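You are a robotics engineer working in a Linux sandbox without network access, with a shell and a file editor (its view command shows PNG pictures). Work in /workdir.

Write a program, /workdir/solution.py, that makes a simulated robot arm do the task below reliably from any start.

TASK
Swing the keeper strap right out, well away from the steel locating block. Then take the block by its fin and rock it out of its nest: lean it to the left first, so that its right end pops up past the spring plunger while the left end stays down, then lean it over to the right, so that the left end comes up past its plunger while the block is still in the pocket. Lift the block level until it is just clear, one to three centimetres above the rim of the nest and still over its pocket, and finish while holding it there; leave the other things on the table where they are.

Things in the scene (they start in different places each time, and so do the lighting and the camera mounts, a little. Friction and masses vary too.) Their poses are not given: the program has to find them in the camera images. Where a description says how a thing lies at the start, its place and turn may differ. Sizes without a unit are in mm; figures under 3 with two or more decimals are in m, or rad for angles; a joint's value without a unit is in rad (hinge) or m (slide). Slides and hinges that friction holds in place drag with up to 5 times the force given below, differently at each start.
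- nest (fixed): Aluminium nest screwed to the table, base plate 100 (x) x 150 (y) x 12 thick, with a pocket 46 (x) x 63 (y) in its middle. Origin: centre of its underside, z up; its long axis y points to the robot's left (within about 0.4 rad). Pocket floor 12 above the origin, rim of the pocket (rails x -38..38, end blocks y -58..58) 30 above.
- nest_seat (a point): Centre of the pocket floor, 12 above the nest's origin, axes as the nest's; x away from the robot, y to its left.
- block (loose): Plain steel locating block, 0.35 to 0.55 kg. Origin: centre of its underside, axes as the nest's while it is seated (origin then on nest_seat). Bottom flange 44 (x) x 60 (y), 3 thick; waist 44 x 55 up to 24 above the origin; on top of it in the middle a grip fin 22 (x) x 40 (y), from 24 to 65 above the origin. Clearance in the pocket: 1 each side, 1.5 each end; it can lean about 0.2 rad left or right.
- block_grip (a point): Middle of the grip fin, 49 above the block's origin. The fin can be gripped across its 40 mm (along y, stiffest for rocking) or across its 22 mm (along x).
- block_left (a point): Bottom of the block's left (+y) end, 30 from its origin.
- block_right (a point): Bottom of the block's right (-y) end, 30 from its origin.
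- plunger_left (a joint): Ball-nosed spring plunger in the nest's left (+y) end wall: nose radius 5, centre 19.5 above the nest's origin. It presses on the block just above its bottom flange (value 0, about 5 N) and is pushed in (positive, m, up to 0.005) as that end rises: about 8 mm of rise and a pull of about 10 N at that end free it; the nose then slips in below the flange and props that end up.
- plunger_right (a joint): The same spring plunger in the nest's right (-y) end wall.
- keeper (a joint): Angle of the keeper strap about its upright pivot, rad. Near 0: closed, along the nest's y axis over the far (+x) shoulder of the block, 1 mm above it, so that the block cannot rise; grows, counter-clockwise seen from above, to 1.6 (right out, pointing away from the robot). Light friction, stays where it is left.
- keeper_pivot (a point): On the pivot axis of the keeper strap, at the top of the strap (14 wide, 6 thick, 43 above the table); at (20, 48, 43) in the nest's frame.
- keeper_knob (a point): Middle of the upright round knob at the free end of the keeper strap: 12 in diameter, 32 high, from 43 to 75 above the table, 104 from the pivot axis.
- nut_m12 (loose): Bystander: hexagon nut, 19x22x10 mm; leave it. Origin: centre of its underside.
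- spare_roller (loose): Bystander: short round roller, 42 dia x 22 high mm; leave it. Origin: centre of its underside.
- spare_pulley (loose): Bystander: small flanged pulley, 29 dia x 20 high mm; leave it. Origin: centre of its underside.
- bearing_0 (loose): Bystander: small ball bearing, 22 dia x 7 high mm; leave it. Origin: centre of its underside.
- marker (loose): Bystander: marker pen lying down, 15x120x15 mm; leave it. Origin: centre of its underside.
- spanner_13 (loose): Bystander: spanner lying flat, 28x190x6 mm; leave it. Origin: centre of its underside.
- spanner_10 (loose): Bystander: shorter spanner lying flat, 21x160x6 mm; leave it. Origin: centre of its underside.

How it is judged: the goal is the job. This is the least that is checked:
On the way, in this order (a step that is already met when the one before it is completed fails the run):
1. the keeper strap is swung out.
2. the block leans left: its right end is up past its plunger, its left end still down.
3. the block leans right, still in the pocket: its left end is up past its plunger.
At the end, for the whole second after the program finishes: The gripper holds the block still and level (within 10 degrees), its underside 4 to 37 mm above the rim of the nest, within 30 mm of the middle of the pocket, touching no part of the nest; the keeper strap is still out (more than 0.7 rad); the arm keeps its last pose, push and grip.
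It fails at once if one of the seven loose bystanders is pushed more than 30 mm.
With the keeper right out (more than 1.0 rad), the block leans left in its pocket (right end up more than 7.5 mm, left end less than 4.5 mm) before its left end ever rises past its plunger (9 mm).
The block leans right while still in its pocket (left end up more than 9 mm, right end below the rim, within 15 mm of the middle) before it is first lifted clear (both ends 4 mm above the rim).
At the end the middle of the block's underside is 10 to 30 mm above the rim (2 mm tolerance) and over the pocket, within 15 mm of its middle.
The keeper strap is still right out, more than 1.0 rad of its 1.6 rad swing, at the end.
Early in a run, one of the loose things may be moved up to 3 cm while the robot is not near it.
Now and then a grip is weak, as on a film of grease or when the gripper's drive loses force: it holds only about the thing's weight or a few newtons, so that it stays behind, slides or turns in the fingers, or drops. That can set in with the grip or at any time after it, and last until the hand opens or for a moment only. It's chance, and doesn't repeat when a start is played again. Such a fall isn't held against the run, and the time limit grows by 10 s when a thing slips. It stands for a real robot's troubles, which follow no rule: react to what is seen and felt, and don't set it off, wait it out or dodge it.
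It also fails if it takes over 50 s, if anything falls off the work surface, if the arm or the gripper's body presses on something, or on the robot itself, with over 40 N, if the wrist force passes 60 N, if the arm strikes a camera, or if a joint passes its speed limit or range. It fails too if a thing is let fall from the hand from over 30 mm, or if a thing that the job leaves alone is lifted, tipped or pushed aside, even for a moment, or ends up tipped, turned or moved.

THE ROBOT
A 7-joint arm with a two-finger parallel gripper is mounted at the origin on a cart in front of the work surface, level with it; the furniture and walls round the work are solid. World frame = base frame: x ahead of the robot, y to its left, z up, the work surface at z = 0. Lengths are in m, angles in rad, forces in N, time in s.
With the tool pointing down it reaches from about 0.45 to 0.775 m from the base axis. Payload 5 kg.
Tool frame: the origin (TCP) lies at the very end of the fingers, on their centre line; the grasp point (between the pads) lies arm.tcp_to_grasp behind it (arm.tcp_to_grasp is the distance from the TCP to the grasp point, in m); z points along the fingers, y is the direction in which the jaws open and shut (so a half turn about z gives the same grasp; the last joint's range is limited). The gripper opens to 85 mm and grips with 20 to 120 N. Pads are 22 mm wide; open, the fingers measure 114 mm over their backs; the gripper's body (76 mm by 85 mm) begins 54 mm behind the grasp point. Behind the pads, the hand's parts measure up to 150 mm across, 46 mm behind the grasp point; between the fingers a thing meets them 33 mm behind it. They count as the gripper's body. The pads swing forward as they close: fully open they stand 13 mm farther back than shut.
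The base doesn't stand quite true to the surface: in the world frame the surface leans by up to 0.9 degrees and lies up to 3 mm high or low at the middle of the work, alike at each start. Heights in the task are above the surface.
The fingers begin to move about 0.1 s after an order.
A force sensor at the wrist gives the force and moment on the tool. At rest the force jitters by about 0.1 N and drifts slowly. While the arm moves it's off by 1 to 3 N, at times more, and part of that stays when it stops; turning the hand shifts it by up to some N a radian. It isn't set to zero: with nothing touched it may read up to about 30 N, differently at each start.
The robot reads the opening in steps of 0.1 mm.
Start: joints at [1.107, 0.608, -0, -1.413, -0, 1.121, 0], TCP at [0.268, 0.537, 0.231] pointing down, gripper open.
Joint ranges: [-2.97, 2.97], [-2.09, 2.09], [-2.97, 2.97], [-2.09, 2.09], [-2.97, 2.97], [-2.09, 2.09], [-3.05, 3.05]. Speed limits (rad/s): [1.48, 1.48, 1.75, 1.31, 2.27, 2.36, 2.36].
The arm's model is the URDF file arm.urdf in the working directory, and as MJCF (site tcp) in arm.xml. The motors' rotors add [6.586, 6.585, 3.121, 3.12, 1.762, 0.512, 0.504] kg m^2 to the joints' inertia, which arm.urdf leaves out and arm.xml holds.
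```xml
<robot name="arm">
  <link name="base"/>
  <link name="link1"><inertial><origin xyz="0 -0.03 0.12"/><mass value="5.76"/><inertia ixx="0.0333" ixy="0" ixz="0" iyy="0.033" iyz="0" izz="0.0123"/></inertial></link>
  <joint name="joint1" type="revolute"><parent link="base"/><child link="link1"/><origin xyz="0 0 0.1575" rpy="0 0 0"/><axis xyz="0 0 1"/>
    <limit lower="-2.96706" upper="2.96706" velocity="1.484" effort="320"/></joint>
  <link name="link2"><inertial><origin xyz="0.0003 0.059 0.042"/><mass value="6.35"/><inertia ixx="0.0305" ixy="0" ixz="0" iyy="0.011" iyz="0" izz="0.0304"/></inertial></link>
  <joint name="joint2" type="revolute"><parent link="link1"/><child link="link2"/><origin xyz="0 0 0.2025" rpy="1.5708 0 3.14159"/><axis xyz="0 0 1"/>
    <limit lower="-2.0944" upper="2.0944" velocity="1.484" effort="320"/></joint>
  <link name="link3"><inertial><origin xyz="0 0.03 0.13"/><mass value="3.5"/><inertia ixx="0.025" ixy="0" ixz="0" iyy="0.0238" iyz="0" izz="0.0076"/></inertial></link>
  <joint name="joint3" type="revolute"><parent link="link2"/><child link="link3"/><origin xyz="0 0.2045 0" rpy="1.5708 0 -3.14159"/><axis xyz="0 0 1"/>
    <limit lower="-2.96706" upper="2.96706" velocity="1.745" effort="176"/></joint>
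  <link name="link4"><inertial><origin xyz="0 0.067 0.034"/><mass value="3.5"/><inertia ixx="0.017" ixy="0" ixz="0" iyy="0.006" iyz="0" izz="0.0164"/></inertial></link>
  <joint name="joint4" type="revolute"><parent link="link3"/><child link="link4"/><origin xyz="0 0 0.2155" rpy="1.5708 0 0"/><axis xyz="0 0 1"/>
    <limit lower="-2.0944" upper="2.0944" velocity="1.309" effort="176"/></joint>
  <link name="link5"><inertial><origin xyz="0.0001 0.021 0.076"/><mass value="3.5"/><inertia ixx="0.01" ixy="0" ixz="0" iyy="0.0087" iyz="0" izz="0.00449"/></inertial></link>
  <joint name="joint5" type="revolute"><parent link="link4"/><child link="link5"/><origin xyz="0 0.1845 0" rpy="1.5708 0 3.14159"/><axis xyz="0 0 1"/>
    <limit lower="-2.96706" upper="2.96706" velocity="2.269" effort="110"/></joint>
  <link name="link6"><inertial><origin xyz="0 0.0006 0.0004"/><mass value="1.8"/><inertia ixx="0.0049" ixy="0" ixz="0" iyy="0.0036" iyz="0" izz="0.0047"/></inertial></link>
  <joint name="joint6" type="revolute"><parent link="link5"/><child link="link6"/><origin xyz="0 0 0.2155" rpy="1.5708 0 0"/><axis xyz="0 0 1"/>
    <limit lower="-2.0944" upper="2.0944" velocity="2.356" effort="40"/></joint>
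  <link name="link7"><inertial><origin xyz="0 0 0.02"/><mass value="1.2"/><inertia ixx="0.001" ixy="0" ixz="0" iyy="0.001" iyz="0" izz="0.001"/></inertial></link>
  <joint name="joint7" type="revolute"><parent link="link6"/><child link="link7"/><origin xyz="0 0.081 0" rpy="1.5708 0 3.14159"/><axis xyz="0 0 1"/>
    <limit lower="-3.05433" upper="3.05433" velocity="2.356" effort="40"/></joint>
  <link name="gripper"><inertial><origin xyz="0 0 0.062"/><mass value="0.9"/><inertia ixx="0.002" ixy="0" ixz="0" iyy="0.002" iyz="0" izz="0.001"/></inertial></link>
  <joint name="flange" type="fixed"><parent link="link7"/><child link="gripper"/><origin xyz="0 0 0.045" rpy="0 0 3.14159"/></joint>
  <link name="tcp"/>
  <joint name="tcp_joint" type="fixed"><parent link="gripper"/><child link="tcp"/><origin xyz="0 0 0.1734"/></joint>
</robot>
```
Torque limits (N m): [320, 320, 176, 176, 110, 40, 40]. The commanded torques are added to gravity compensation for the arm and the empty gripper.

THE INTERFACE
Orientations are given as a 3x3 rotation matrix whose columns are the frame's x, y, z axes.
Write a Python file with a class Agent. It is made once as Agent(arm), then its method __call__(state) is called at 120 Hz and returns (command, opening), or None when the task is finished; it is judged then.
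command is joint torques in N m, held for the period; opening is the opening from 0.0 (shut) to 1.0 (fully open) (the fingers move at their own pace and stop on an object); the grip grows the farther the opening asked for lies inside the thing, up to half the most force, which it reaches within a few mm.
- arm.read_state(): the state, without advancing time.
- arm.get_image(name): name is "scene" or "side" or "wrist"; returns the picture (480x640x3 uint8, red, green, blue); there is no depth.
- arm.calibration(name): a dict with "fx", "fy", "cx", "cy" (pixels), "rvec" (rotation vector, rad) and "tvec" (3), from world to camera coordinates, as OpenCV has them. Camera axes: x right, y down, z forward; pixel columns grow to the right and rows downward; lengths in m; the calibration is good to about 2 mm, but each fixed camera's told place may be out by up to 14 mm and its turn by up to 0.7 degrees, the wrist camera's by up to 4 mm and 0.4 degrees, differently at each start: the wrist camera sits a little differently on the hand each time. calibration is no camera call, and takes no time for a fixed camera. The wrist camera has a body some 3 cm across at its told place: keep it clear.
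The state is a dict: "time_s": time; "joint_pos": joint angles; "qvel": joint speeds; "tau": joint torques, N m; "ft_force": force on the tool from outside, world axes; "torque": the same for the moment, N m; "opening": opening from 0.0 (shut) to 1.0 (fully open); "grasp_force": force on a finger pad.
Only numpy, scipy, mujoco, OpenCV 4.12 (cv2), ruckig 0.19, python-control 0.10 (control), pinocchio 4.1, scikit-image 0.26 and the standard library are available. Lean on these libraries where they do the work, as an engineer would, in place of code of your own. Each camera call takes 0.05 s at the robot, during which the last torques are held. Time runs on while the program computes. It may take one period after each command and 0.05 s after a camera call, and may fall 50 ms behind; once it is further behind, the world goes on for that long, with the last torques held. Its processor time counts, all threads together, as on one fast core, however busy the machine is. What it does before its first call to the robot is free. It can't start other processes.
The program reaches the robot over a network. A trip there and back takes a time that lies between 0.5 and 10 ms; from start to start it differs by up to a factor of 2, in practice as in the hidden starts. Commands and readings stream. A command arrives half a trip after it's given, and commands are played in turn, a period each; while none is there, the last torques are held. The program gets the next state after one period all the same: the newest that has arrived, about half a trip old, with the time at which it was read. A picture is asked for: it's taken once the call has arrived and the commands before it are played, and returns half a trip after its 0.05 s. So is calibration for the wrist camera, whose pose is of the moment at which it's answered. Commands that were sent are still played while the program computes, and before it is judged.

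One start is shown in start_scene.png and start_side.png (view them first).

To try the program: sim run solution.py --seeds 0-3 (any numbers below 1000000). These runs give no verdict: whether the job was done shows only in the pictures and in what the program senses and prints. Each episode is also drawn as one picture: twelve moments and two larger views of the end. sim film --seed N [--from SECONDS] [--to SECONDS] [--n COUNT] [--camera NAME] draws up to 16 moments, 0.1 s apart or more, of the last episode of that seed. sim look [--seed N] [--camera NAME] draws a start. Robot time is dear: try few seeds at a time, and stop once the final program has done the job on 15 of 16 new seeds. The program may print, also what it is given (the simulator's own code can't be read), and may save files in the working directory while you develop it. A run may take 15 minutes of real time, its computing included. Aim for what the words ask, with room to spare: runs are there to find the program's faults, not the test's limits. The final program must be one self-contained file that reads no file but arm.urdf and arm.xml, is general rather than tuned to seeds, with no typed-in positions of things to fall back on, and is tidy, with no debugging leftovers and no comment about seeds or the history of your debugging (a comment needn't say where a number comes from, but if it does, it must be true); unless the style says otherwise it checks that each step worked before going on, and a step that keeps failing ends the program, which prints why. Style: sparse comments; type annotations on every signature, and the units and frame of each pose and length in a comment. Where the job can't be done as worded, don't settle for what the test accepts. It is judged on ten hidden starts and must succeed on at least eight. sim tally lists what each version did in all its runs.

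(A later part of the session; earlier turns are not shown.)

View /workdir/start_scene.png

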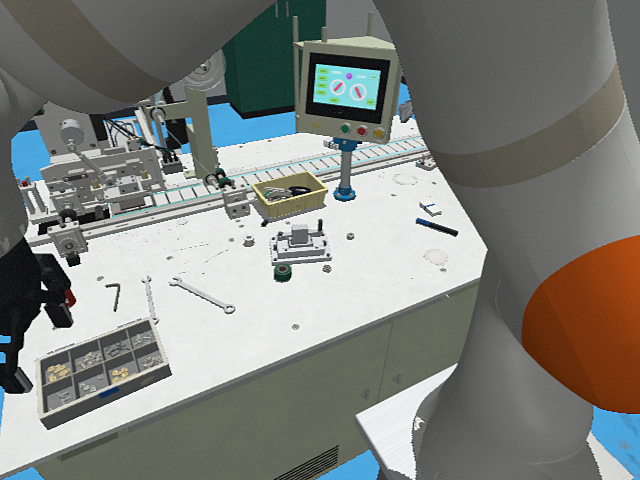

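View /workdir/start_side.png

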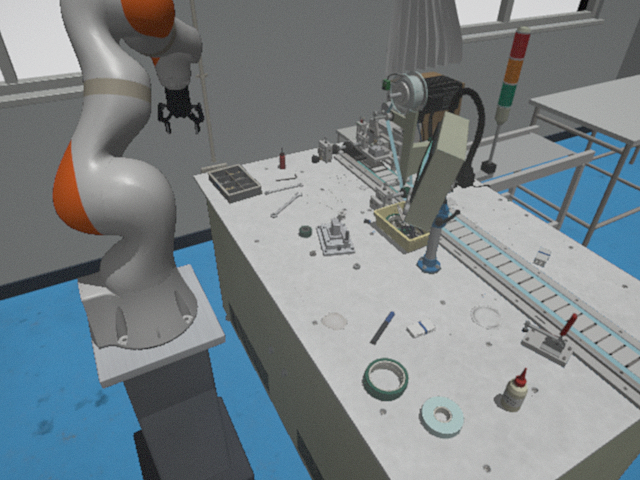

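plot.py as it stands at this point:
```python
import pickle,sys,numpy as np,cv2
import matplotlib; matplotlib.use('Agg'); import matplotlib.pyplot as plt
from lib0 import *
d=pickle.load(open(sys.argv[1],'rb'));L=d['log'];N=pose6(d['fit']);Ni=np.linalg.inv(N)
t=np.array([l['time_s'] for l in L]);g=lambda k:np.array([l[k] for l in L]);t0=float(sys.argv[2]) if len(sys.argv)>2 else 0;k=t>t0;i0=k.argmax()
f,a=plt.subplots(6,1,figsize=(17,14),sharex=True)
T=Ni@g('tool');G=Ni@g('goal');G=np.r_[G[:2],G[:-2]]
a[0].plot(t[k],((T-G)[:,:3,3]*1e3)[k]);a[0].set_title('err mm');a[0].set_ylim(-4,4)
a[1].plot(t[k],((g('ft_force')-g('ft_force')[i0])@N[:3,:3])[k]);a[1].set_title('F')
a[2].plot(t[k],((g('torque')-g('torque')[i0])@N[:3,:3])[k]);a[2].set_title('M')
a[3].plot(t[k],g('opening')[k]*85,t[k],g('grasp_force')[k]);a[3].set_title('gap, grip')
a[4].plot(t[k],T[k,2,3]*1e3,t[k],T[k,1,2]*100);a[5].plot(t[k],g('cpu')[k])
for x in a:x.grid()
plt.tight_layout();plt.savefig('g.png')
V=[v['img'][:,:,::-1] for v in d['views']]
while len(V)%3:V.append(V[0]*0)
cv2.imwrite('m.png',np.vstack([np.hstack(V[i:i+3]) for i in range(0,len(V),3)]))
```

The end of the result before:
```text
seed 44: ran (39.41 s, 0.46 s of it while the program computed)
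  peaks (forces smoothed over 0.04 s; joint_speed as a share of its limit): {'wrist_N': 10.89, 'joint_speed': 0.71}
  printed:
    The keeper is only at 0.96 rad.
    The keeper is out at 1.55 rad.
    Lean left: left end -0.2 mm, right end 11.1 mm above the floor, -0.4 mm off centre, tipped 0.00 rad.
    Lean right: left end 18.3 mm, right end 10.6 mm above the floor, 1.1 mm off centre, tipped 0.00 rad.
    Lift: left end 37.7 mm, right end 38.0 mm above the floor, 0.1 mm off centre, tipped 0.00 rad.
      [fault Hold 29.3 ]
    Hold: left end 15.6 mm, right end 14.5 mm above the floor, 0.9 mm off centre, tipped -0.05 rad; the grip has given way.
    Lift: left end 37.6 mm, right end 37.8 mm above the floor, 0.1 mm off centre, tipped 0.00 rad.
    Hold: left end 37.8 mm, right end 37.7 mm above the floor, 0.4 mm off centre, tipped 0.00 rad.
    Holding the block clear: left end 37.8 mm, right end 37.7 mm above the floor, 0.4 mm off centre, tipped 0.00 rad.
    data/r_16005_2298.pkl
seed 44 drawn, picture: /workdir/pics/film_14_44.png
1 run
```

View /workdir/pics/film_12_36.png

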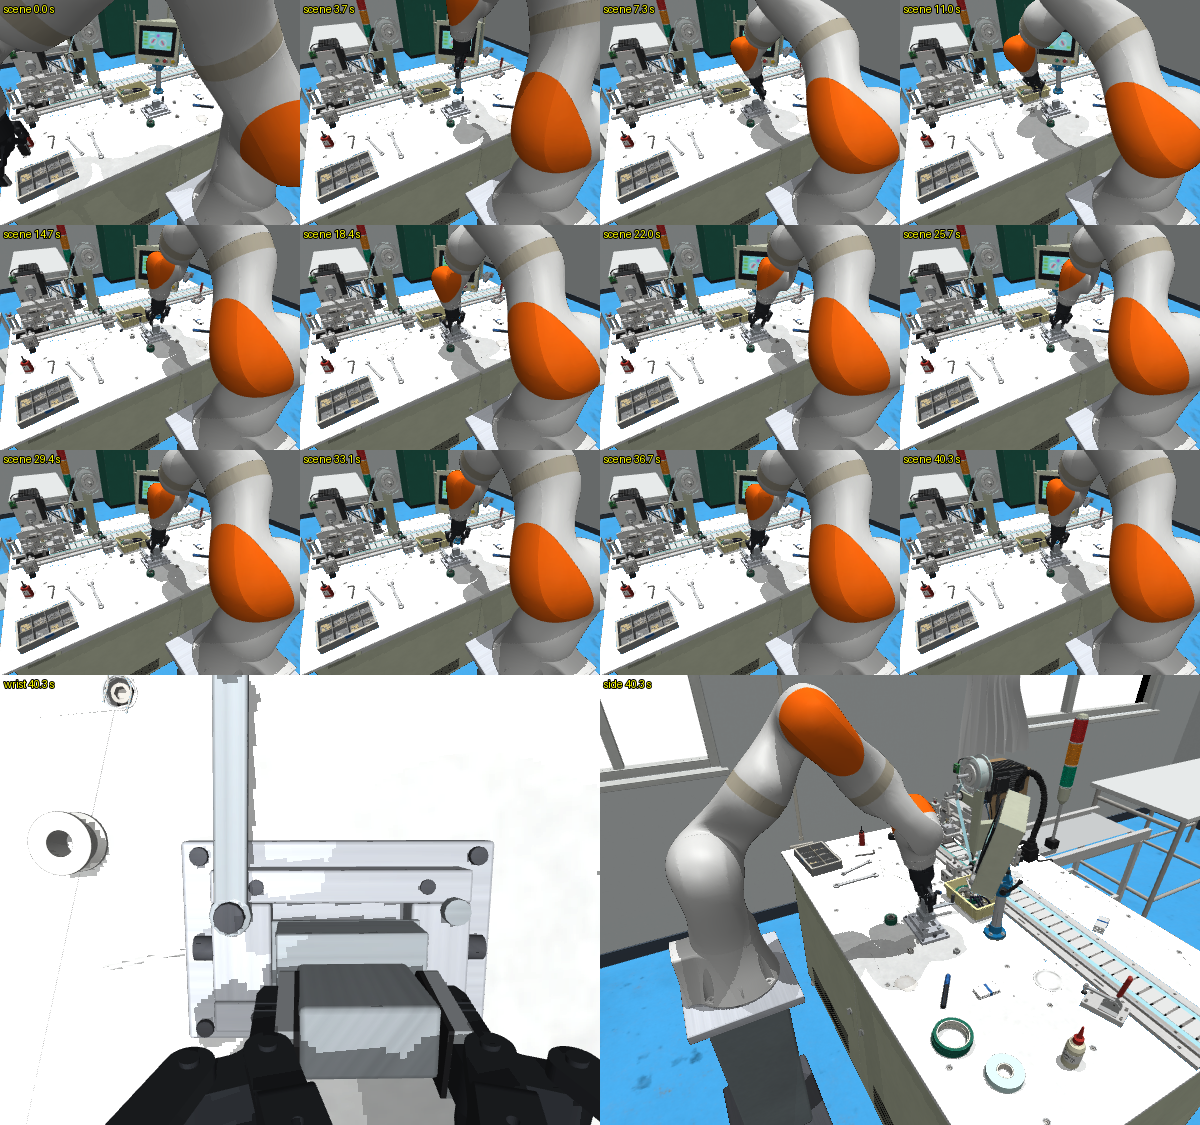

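```bash
cd /workdir; sim run dev.py --seeds 14; sim run dev.py --seeds 16; python3 plot.py $(ls -t data/r_* | sed -n 2p) 5; python3 - <<'E'
import pickle,glob,os,numpy as np,cv2
from solution import *
A=np.array([.625,-.224,.23]);e1=np.array([.173,.166,0]);e2=np.array([.029,-.032,.21]);e3=np.array([.05,-.052,-.012])
tree=cKDTree([A+a*e1+b*e2+c*e3 for a in np.linspace(0,1,25) for b in np.linspace(0,1,22) for c in (0,.5,1)])
pts=[((0,0,-.1),.05),((0,0,-.17),.05),((0,0,-.23),.055),((0,0,-.3),.085),((.084,-.018,-.143),.02)]
P=np.array([p for p,r in pts]);R=np.array([r for p,r in pts]);im=[]
for f in sorted(glob.glob('data/r_*'),key=os.path.getmtime):
    d=pickle.load(open(f,'rb'));C=np.array([tree.query(apply(l['tool'],P))[0]-R for l in d['log'][::6]]);print(f,d['fit'][[0,1,5]].round(3),round(C.min()*1e3),C.min(0).argmin(),d['log'][C.min(1).argmin()*6]['time_s'],(d['fit'][6:]*1e3).round(1));im.append(d['views'][2]['img'][:,:,::-1])
cv2.imwrite('m.png',np.hstack(im[-2:]))
E
```

View /workdir/m.png

View /workdir/g.png

```bash
cd /workdir; sed -n 1,135p solution.py; echo ......; sed -n '/^# Arm poses/,$p' solution.py; awk 'length>100' solution.py
```

```text
seed 14: ran (25.73 s, 0.31 s of it while the program computed)
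  peaks (forces smoothed over 0.04 s; joint_speed as a share of its limit): {'wrist_N': 9.59, 'joint_speed': 0.71}
  printed:
    The keeper is out at 1.56 rad.
    Lean left: left end -0.6 mm, right end 11.2 mm above the floor, -1.2 mm off centre, tipped 0.00 rad.
    Lean right: left end 18.6 mm, right end 11.0 mm above the floor, 0.7 mm off centre, tipped 0.00 rad.
    Lift: left end 37.9 mm, right end 37.1 mm above the floor, 1.1 mm off centre, tipped 0.00 rad.
    Hold: left end 37.5 mm, right end 37.5 mm above the floor, 0.2 mm off centre, tipped 0.00 rad.
    Holding the block clear: left end 37.5 mm, right end 37.5 mm above the floor, 0.2 mm off centre, tipped 0.00 rad.
    data/r_16074_2335.pkl
seed 14 drawn, picture: /workdir/pics/film_15_14.png
1 run
seed 16: ran (25.27 s, 0.26 s of it while the program computed)
  peaks (forces smoothed over 0.04 s; joint_speed as a share of its limit): {'wrist_N': 8.73, 'joint_speed': 0.71}
  printed:
    The keeper is out at 1.55 rad.
    Lean left: left end -0.4 mm, right end 10.9 mm above the floor, -0.3 mm off centre, tipped 0.00 rad.
    Lean right: left end 18.3 mm, right end 11.4 mm above the floor, -0.1 mm off centre, tipped 0.00 rad.
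    Lift: left end 37.3 mm, right end 37.1 mm above the floor, -0.0 mm off centre, tipped 0.00 rad.
    Hold: left end 37.3 mm, right end 37.3 mm above the floor, -0.3 mm off centre, tipped 0.00 rad.
    Holding the block clear: left end 37.3 mm, right end 37.3 mm above the floor, -0.3 mm off centre, tipped 0.00 rad.
    data/r_16131_2354.pkl
seed 16 drawn, picture: /workdir/pics/film_16_16.png
1 run
data/r_15354_1966.pkl [ 0.449  0.057 -0.33 ] 228 4 20.1917 [ 0.3  0.7  1.3 -1.  -3.4  0.7]
data/r_15354_1965.pkl [ 0.523  0.09  -0.311] 204 0 8.2083 [-0.4 -1.2  2.1  2.9 -1.6 -1.4]
data/r_15355_1964.pkl [ 0.509 -0.075  0.019] 116 0 8.1083 [-0.7 -0.   1.9  3.2  3.1  0. ]
data/r_15356_1968.pkl [ 0.544 -0.086  0.124] 88 0 6.1583 [-0.3 -1.8 -1.1 -4.3 -0.9  0.8]
data/r_15498_2088.pkl [ 0.598 -0.061 -0.077] 56 4 23.5833 [-1.7 -0.4 -0.8 -6.1  1.6  1.2]
data/r_15581_2114.pkl [ 0.485  0.097 -0.378] 229 0 8.2083 [-0.5 -3.1 -1.4 -0.1 -4.9 -1.1]
data/r_15846_2234.pkl [ 0.598 -0.061 -0.077] 58 4 24.875 [-1.6 -0.4 -0.6 -6.2  1.7  0.9]
data/r_15920_2253.pkl [ 0.485  0.097 -0.376] 229 0 8.3167 [-0.5 -2.9 -1.4  0.6 -5.  -3.2]
data/r_16005_2298.pkl [ 0.497 -0.146  0.375] 81 3 26.8083 [ 2.5 -0.2  2.2  6.1 -0.9 -0.1]
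data/r_16074_2335.pkl [0.607 0.009 0.288] 101 3 21.1583 [-1.5 -2.4  0.8 -2.1  3.7 -0.5]
data/r_16131_2354.pkl [ 0.613  0.096 -0.121] 158 0 8.0083 [ 0.5 -2.3  1.3  1.9 -0.7 -3.3]
```

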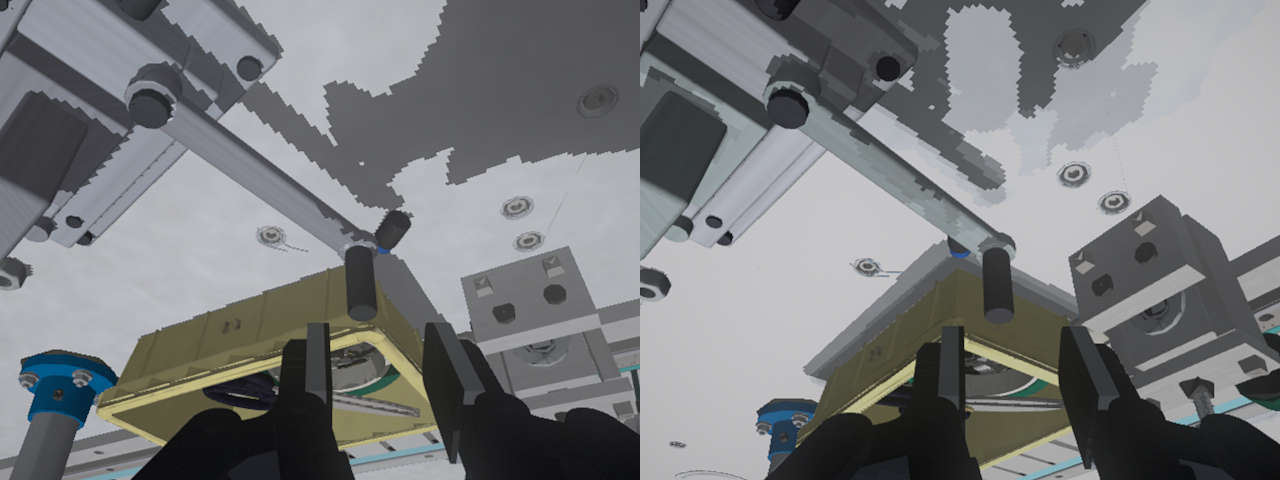

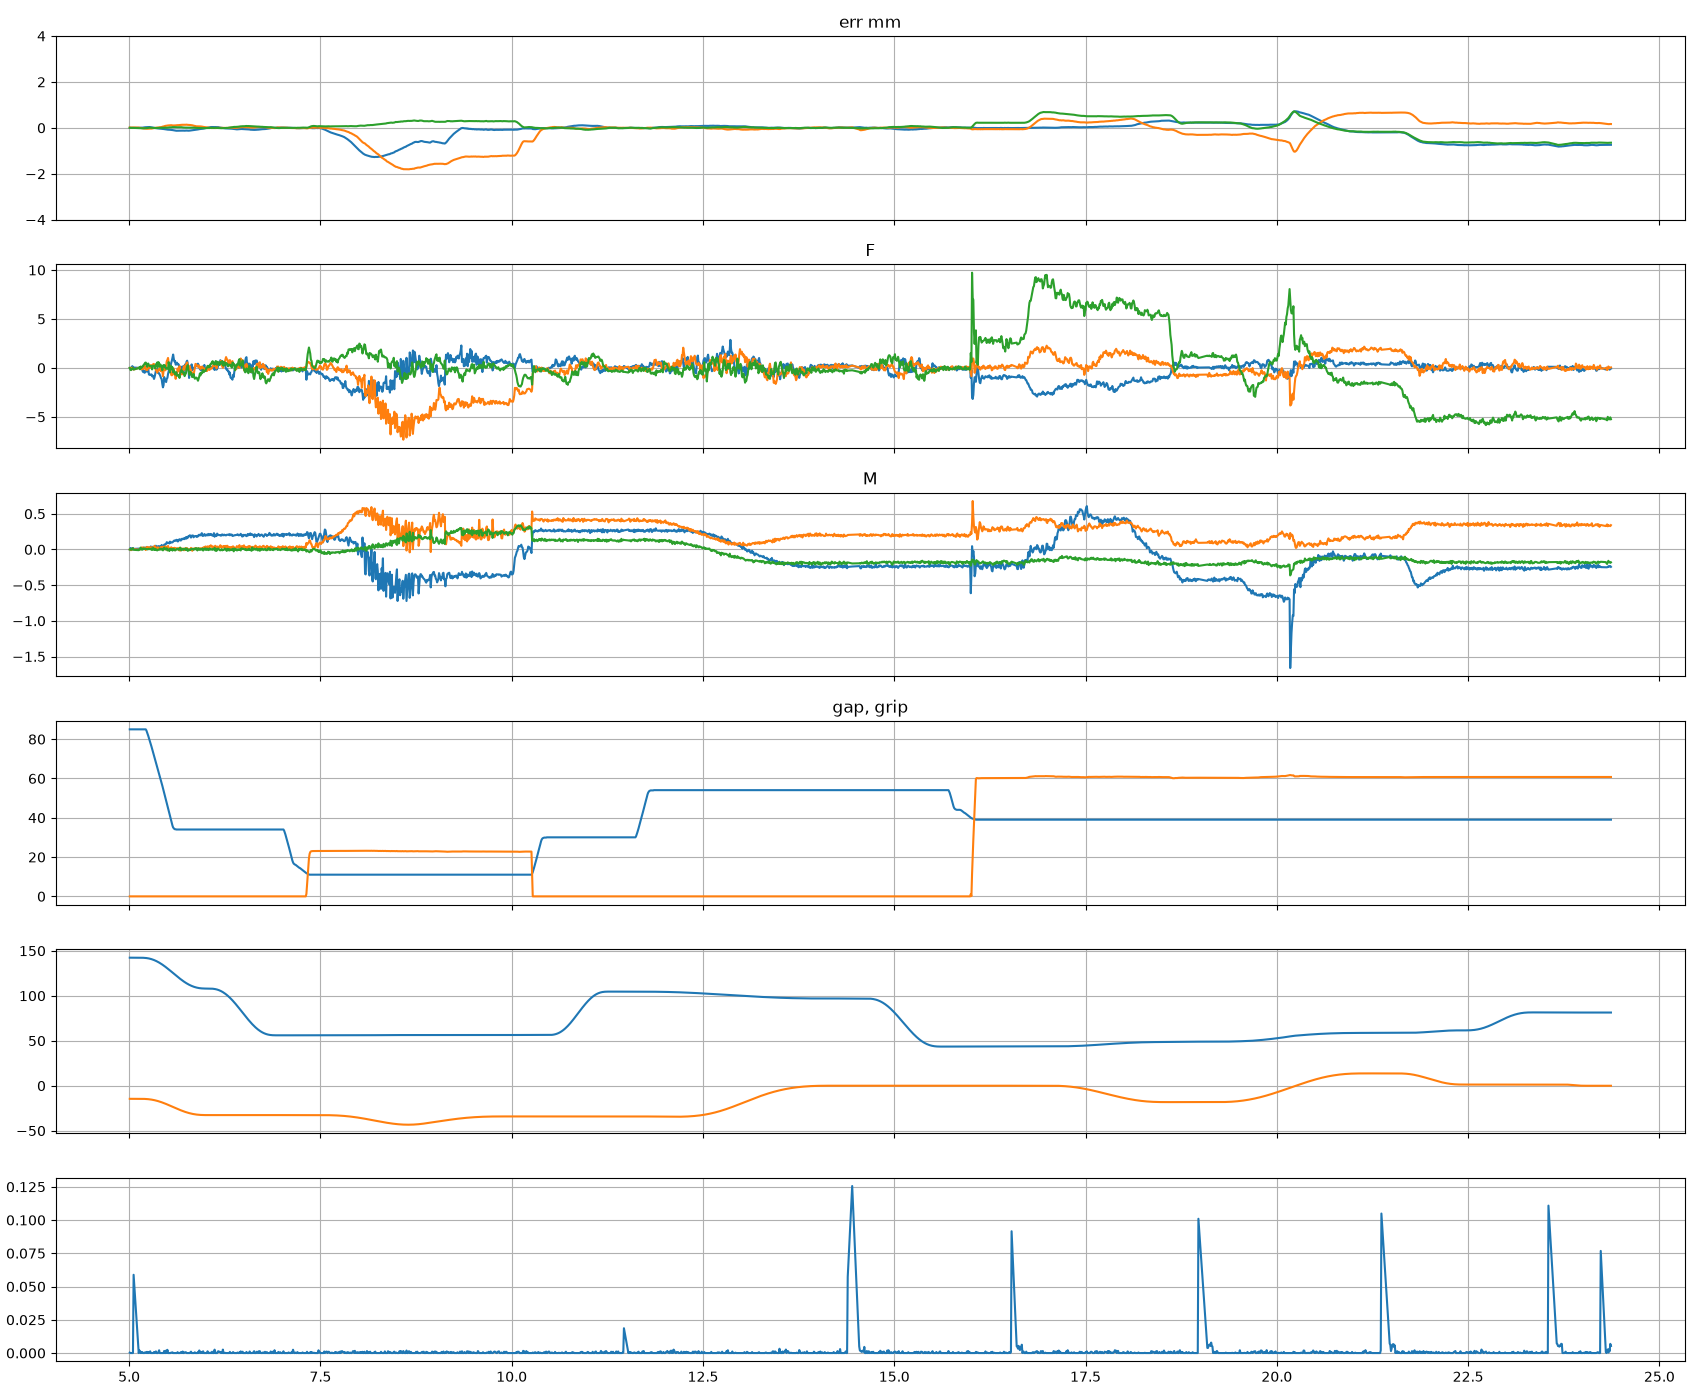

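```text
"""Swing the keeper out, rock the locating block out of its nest and hold it just clear.

Lengths are in m, angles in rad, forces in N. A pose is a 4x4 transform, and a name
a_T_b is the pose of frame b in frame a. Frames: world (robot base), nest, block,
tool (at the TCP) and cam (the wrist camera).
"""
from collections import deque
from dataclasses import dataclass
from itertools import product
from typing import Any, Callable, Generator, Optional, Sequence

import cv2
import mujoco
import numpy as np
from scipy.optimize import least_squares
from scipy.spatial import cKDTree
from scipy.spatial.transform import Rotation

Array = np.ndarray
Steps = Generator[None, None, Any]  # yields once per control period

DT = 1 / 120  # s
MM = 1e-3

# Nest frame, m.
FLOOR_Z = 12 * MM
RIM_Z = 30 * MM
PIVOT = np.array([20, 48, 0]) * MM
STRAP_Z = 43 * MM
STRAP_HALF_WIDTH = 7 * MM
KNOB_REACH = 104 * MM
KNOB_RADIUS = 6 * MM
KNOB_TOP_Z = 75 * MM
# Dark discs on the nest, measured in wrist pictures: plate screws, rail screws, pivot cap.
CORNERS = list(product((1, -1), repeat=2))
DISCS = np.array([(43 * a, 66 * b, 13.7) for a, b in CORNERS]
                 + [(30.5 * a, 38 * b, 30.5) for a, b in CORNERS] + [(20, 48, 45.4)]) * MM
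DISC_RADII = np.array([5] * 4 + [3.5] * 4 + [7]) * MM
MAX_NEST_YAW = 0.7  # rad, world frame

# Heights of an end of the block above the pocket floor, m.
UNDER_PLUNGER = 4.5 * MM  # below this the plunger pushes the end back down
PAST_PLUNGER = 8.5 * MM
ON_PLUNGER = 12 * MM

# Block frame, m.
HALF_LENGTH = 30 * MM
FIN_WIDTH = 40 * MM
GRIP_Z = 49 * MM
# The block's upper edges. They are rounded, so they show a little inside the stated sizes.
# Those at the pads are directed so that their normals in the picture point into the fin.
PAD_EDGES = np.array([
    [(-10, 19.6, 64.6), (10, 19.6, 64.6)], [(10, -19.6, 64.6), (-10, -19.6, 64.6)],
    [(10.6, 19.6, 64), (10.6, 19.6, 25)], [(10.6, -19.6, 25), (10.6, -19.6, 64)]]) * MM
OPEN_EDGES = np.array([
    [(-10.6, -19, 64.6), (-10.6, 19, 64.6)], [(10.6, -19, 64.6), (10.6, 19, 64.6)],
    [(10.6, -19, 24.2), (10.6, 19, 24.2)], [(21.6, -27, 23.6), (21.6, 27, 23.6)],
    [(11, 27.3, 23.6), (21, 27.3, 23.6)], [(11, -27.3, 23.6), (21, -27.3, 23.6)]]) * MM
EDGES_BEHIND_FINGERS = np.array([
    [(-21.6, -27, 23.6), (-21.6, 27, 23.6)],
    [(-21, 27.3, 23.6), (10, 27.3, 23.6)], [(-21, -27.3, 23.6), (10, -27.3, 23.6)]]) * MM
FIN_CORE = np.array([(-10, -19, 24), (10, 19, 64)]) * MM  # a box that hides what lies behind it

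JAW_SPAN = 85 * MM
WRIST = np.array([0, 0, -0.2994])  # m, tool frame
SHOULDER = np.array([0, 0, 0.36])  # m, world frame
WRIST_RANGE = (0.44, 0.79)  # m from the shoulder, with the elbow clear of its limit and bent


class Failure(Exception):
    """A step that cannot be completed."""


def pose(xyz: Sequence[float] = (0, 0, 0), rotvec: Sequence[float] = (0, 0, 0)) -> Array:
    """Pose from a translation (m) and a rotation vector (rad), both in the parent frame."""
    out = np.eye(4)
    out[:3, :3] = cv2.Rodrigues(np.array(rotvec, float))[0]
    out[:3, 3] = xyz
    return out


def pose6(vector: Array) -> Array:
    return pose(vector[:3], vector[3:6])


def rotvec_of(transform: Array) -> Array:
    return Rotation.from_matrix(transform[:3, :3]).as_rotvec()


def apply(a_T_b: Array, points: Array) -> Array:
    """Points (m) from frame b to frame a."""
    return points @ a_T_b[:3, :3].T + a_T_b[:3, 3]


def blend(start: Array, end: Array, share: float) -> Array:
    """The pose `share` of the way between two poses of the same frame."""
    out = start @ pose(rotvec=share * rotvec_of(np.linalg.inv(start) @ end))
    out[:3, 3] = (1 - share) * start[:3, 3] + share * end[:3, 3]
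    return out


def hand_down(xyz: Sequence[float], yaw: float = 0.0, lean: float = 0.0) -> Array:
    """Tool pose at xyz (m), pointing down, the wrist leaning (rad) to the camera's side."""
    return pose(xyz, (0, 0, yaw)) @ pose(rotvec=(0, lean, 0)) @ np.diag([1.0, -1, -1, 1])


def backed_off(tool: Array, distance: float) -> Array:
    """A tool pose moved back along the fingers, m."""
    return tool @ pose((0, 0, -distance))


def lean_within_reach(plan: Callable[[float], list[Array]], wish: float) -> float:
    """The hand's lean (rad) nearest to `wish` at which the arm reaches each world_T_tool planned."""
    for lean in sorted(np.linspace(-0.3, 0.5, 33), key=lambda value: abs(value - wish)):
        spans = [np.linalg.norm(apply(tool, WRIST) - SHOULDER) for tool in plan(lean)]
        if WRIST_RANGE[0] < min(spans) and max(spans) < WRIST_RANGE[1]:
            return lean
    raise Failure("the nest is out of reach")


def knob_place(angle: float, height: float) -> Array:
    """Point on the knob's axis in the nest frame, m."""
    return PIVOT + [KNOB_REACH * np.sin(angle), -KNOB_REACH * np.cos(angle), height]


@dataclass
class Picture:
    log_grey: Array
    focal: Array  # px
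    centre: Array  # px
    world_T_cam: Array  # as told by the robot, without the mounting error

    @classmethod
    def of(cls, rgb: Array, calibration: dict) -> "Picture":
        # In the logarithm an edge has about the same contrast in light and in shadow.
......
# Arm poses (world_T_tool) from which the wrist camera looks straight down on the reachable table.
LOOKOUTS = [hand_down((0.465, y, 0.39), lean=-0.33) for y in (-0.03, -0.15, 0.15)]
KEEPER_OUT = 1.57  # rad
KNOB_GRIP_Z = 57 * MM  # of the TCP, nest frame
HOVER = 55 * MM  # back from a grip, along the fingers
LEANING_LEFT = Rock(0.2 * MM, 5.5 * MM, -0.185)
LEANING_RIGHT = Rock(0, 14.7 * MM, 0.125)
AT_RIM = Rock(0, RIM_Z - FLOOR_Z, 0)
CLEAR = Rock(0, RIM_Z - FLOOR_Z + 20 * MM, 0)
PRESS = 0.7 * MM  # aiming this far below the floor keeps the left end down with some 8 N
FIRM_GRIP = 40.0  # N on a pad
TRIES = 5


def leans_left(block: Rock) -> bool:
    return block.right > PAST_PLUNGER and block.left < 3 * MM


def leans_right(block: Rock) -> bool:
    return block.roll > 0.07 and PAST_PLUNGER < block.right < AT_RIM.z - 3 * MM


def is_clear(block: Rock) -> bool:
    off = np.linalg.norm([block.x, block.y, block.z - CLEAR.z])
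    return off < 6 * MM and np.hypot(block.roll, block.pitch) < 0.08


class Agent:
    def __init__(self, arm: Any) -> None:
        guesses = block_guesses()
        self.finders = {gripped: BlockFinder(guesses, gripped) for gripped in (False, True)}
        self.arm = arm
        self.state = arm.read_state()
        self.servo = Servo(self.state["joint_pos"])
        self.gap = JAW_SPAN  # m, asked of the jaws
        self.steady = False
        self.holding = False
        self.tare = self.state["ft_force"]
        self.nest: NestMap
        self.block = Rock(0, 0, 0)  # as last seen
        self.nest_T_tool = np.eye(4)  # at that moment
        self.tool_T_block = np.eye(4)  # at that moment, just as measured
        self.has_leaned_right = False
        self.job = self.run()

    def __call__(self, state: dict) -> Optional[tuple[Array, float]]:
        self.state = state
        try:
            next(self.job)
        except StopIteration:
            return None
        except Failure as reason:
            print(f"Giving up: {reason}.")
            return None
        return self.servo.torque(state, self.steady), self.gap / JAW_SPAN

    def run(self) -> Steps:
        yield from self.find_nest()
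        yield from self.swing_keeper()
        for _ in range(TRIES):
            if (yield from self.grip_block()) and (yield from self.rock_out()):
                print(f"Holding the block clear: {self.block}.")
                return
            yield from self.let_go()
        raise Failure(f"the block did not come out in {TRIES} tries")

    # Moving and sensing

    def wait(self, seconds: float) -> Steps:
        for _ in range(round(seconds / DT)):
            yield

    def follow(self, path: Callable[[float], Array], seconds: float, most_force: float,
               least_grip: float = -np.inf) -> Steps:
        """Run along path(0..1) -> world_T_tool; False if stopped by the wrist or pad force, N."""
        count = round(seconds / DT)
        strained = 0
        for time in np.arange(1, count + 1) / count:
            force = np.linalg.norm(self.state["ft_force"] - self.tare)
            grip = self.state["grasp_force"]
            strained = strained + 1 if force > most_force or grip < least_grip else 0
            if strained > 2:
                print(f"Stopped with {force:.0f} N on the wrist and {grip:.0f} N on the pads.")
                return False
            self.servo.goal = path(time ** 3 * (10 - 15 * time + 6 * time ** 2))
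            yield
        return True

    def move(self, goal: Array, seconds: float, most_force: float = 20.0) -> Steps:
        """Go straight to a world_T_tool, in `seconds` or longer if it is far."""
        start = self.servo.goal
        distance = np.linalg.norm(goal[:3, 3] - start[:3, 3])
        angle = np.linalg.norm(rotvec_of(np.linalg.inv(start) @ goal))
        seconds = max(seconds, distance / 0.25, angle / 0.9)
        return (yield from self.follow(lambda u: blend(start, goal, u), seconds, most_force))

    def travel(self, goal: Array, seconds: float, most_force: float = 25.0) -> Steps:
        if not (yield from self.move(goal, seconds, most_force)):
            raise Failure("the hand ran into something")

    def withdraw(self, gap: float) -> Steps:
        """Stop pushing, open the jaws to `gap` (m) and back away along the fingers."""
        yield from self.move(self.servo.tool_pose(self.state["joint_pos"]), 0.15, np.inf)
        self.gap = gap
        self.holding = False
        yield from self.wait(0.3)
        yield from self.travel(backed_off(self.servo.goal, HOVER), 0.8, most_force=45.0)

    def close_on(self, width: float, squeeze: float) -> Steps:
        """Close gently to `squeeze` (m) inside a thing's width (m); True if it is in the jaws."""
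        self.gap = width + 4 * MM
        yield from self.wait(0.15)
        while self.gap > width - squeeze:
            self.gap -= 30 * MM * DT
            yield
        yield from self.wait(0.2)
        error = abs(self.state["opening"] * JAW_SPAN - width)
        self.holding = error < 4 * MM and self.state["grasp_force"] > 8.0
        return self.holding

    def look(self) -> Steps:
        """Come to rest and return a wrist picture."""
        yield from self.wait(0.2)
        if not self.holding:
            self.tare = self.state["ft_force"]
        self.steady = True
        yield
        self.steady = False
        return Picture.of(self.arm.get_image("wrist"), self.arm.calibration("wrist"))

    # Nest and keeper

    def find_nest(self) -> Steps:
        for lookout in LOOKOUTS:
            yield from self.travel(lookout, 1.3)
            picture = yield from self.look()
            rough = search_nest(picture)
            if rough is not None:
                self.nest = NestMap(rough)
                if self.nest.add(picture):
                    return
        raise Failure("the nest is nowhere to be seen")

    def inspect_nest(self) -> Steps:
        """Look closely with the hand turned, which shows up the camera's mounting error.

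        Returns the keeper's angle, rad.
        """
        for turn in (0, -0.4, 0.3):
            def view(lean: float) -> Array:
                aim = hand_down((0, -10 * MM, RIM_Z), np.pi / 2 + turn, lean)
                return self.nest.world_T_nest @ backed_off(aim, 0.115)

            yield from self.travel(view(lean_within_reach(lambda lean: [view(lean)], 0.15)), 1.0)
            picture = yield from self.look()
            if self.nest.add(picture):
                angle = keeper_angle(picture, self.nest.cam_T_nest(picture))
                if angle is not None:
                    return angle
        raise Failure("the nest and its keeper cannot be made out from close by")

    def at_knob(self, angle: float, lean: float) -> Array:
        """world_T_tool that grips the knob at a keeper angle (rad).

        The hand turns half as far as the strap, to stay within the last joint's range. It leans
        towards the pivot, clear of the furniture behind the nest, but less while beside the fin.
        """
        lean *= 0.6 + 0.4 * np.sin(min(1.5 * angle, np.pi / 2))
        place = knob_place(angle, KNOB_GRIP_Z)
        return self.nest.world_T_nest @ hand_down(place, (np.pi + angle) / 2, lean)

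    def swing_keeper(self) -> Steps:
        angle = yield from self.inspect_nest()
        lean = lean_within_reach(lambda lean: [
            backed_off(self.at_knob(at, lean), distance)
            for at in np.linspace(0, KEEPER_OUT, 7) for distance in (0, HOVER)], 0.5)
        for _ in range(TRIES):
            self.gap = 34 * MM
            yield from self.travel(backed_off(self.at_knob(angle, lean), HOVER), 0.9)
            if ((yield from self.move(self.at_knob(angle, lean), 0.9, most_force=15.0))
                    and (yield from self.close_on(2 * KNOB_RADIUS, 1.5 * MM))):
                rest = KEEPER_OUT - angle
                yield from self.follow(lambda u: self.at_knob(angle + u * rest, lean),
                                       1.0 + rest, most_force=30.0)
                yield from self.wait(0.1)
            yield from self.withdraw(30 * MM)
            picture = yield from self.look()
            angle = keeper_angle(picture, self.nest.cam_T_nest(picture))
            if angle is None:
                self.gap = JAW_SPAN
                angle = yield from self.inspect_nest()
            if angle > KEEPER_OUT - 0.12:
                print(f"The keeper is out at {angle:.2f} rad.")
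                return
            print(f"The keeper is only at {angle:.2f} rad.")
        raise Failure(f"the keeper did not swing out in {TRIES} tries")

    # Block

    def at_fin(self, block: Rock, lean: float) -> Array:
        """world_T_tool that grips the fin across its 40 mm, the camera on the far side."""
        grasp = hand_down((-1 * MM, 0, GRIP_Z + 1 * MM), lean=lean)
        tip = pose((0, 0, self.arm.tcp_to_grasp))
        return self.nest.world_T_nest @ block.nest_T_block @ grasp @ tip

    def lean_at_fin(self, blocks: list[Rock], wish: float) -> float:
        return lean_within_reach(lambda lean: [backed_off(self.at_fin(block, lean), distance)
                                               for block in blocks for distance in (0, HOVER)], wish)

    def see_block(self, expected: Rock) -> Steps:
        """Update self.block from a picture; False if the block is not seen."""
        picture = yield from self.look()
        world_T_tool = self.servo.tool_pose(self.state["joint_pos"])
        if not self.holding:
            self.nest.add(picture)
            yield
        self.nest_T_tool = np.linalg.inv(self.nest.world_T_nest) @ world_T_tool
        found = yield from self.finders[self.holding].find(
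            picture, self.nest.cam_T_nest(picture), expected)
        if found is None:
            print("The block is not in sight.")
            self.block = expected
            return False
        self.block = Rock.of(found)
        self.tool_T_block = np.linalg.inv(self.nest_T_tool) @ found
        return True

    def grip_block(self) -> Steps:
        """Find the block from above and take it by its fin, however it lies."""
        self.gap = FIN_WIDTH + 14 * MM
        # Leaning towards the robot keeps the camera and wrist clear of the furniture.
        lean = self.lean_at_fin([LEANING_LEFT, LEANING_RIGHT], -0.15)
        level = Rock(0, min(self.block.z, ON_PLUNGER), 0)
        for view in (level, Rock(0, ON_PLUNGER, 0.1), Rock(10 * MM, ON_PLUNGER, 0, x=10 * MM)):
            yield from self.travel(backed_off(self.at_fin(view, lean), HOVER), 0.6)
            if (yield from self.see_block(self.block)):
                break
        else:
            raise Failure("the block cannot be found in its nest")
        wish = -0.15 - max(self.block.pitch, 0) / 2
        lean = self.lean_at_fin([self.block, LEANING_LEFT, LEANING_RIGHT], wish)
        grip = self.at_fin(self.block, lean)
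        if self.block.z > 0:
            yield from self.travel(backed_off(grip, HOVER), 0.7)
        if not ((yield from self.move(grip, 1.0, most_force=15.0))
                and (yield from self.close_on(FIN_WIDTH, 7 * MM))):
            print("The fin is not held.")
            return False
        return (yield from self.see_block(self.block))

    def carry(self, stations: list[tuple[Rock, float]], most_force: float,
              least_grip: float = -np.inf) -> Steps:
        """Take the block through (pose, seconds) stations, unless a force stops it."""
        block_T_tool = np.linalg.inv(self.block.nest_T_block) @ self.nest_T_tool
        for rock, seconds in stations:
            start = self.servo.goal @ np.linalg.inv(block_T_tool)
            goal = self.nest.world_T_nest @ rock.nest_T_block
            if not (yield from self.follow(lambda u: blend(start, goal, u) @ block_T_tool,
                                           seconds, most_force, least_grip)):
                return

    def step(self, name: str, stations: list[tuple[Rock, float]],
             reached: Callable[[Rock], bool]) -> Steps:
        """Carry the block; True if it is then seen where it should be, still firmly held."""
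        before = self.tool_T_block
        yield from self.carry(stations, most_force=30.0, least_grip=FIRM_GRIP)
        if not (yield from self.see_block(stations[-1][0])):
            return False
        shift = self.tool_T_block @ np.linalg.inv(before)
        firm = (np.linalg.norm(shift[:3, 3]) < 2 * MM and np.linalg.norm(rotvec_of(shift)) < 0.05
                and self.state["grasp_force"] > FIRM_GRIP)
        print(f"{name}: {self.block}{'' if firm else '; the grip has given way'}.")
        return firm and reached(self.block)

    def rock_out(self) -> Steps:
        """Do what remains of the job with the fin in the jaws; False if a step goes wrong."""
        if max(self.block.left, self.block.right) < PAST_PLUNGER:
            self.has_leaned_right = False
            pressed = Rock(LEANING_LEFT.y, LEANING_LEFT.z - PRESS, LEANING_LEFT.roll)
            stations = [(Rock(0, -PRESS, 0), 0.3), (pressed, 1.6), (LEANING_LEFT, 0.2)]
            if not (yield from self.step("Lean left", stations, leans_left)):
                return False
        if not self.has_leaned_right or min(self.block.left, self.block.right) < PAST_PLUNGER:
            if not (yield from self.step("Lean right", [(LEANING_RIGHT, 2.0)], leans_right)):
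                return False
            self.has_leaned_right = True
        levelling = 0.9 + 2 * abs(self.block.pitch)
        return ((yield from self.step("Lift", [(AT_RIM, levelling), (CLEAR, 0.9)], is_clear))
                and (yield from self.step("Hold", [(CLEAR, 0.3)], is_clear)))

    def let_go(self) -> Steps:
        """Lower the block onto its plungers if it is above them, release it and back away."""
        drop = min(self.block.left, self.block.right) - ON_PLUNGER
        if self.holding and drop > 3 * MM:
            lowered = Rock(0, self.block.z - drop, self.block.roll, pitch=self.block.pitch)
            yield from self.carry([(lowered, 0.4 + 30 * drop)], most_force=10.0)
            self.block = lowered
        yield from self.withdraw(FIN_WIDTH + 16 * MM)
    """The hand's lean (rad) nearest to `wish` at which the arm reaches each world_T_tool planned."""
                                               for block in blocks for distance in (0, HOVER)], wish)
```

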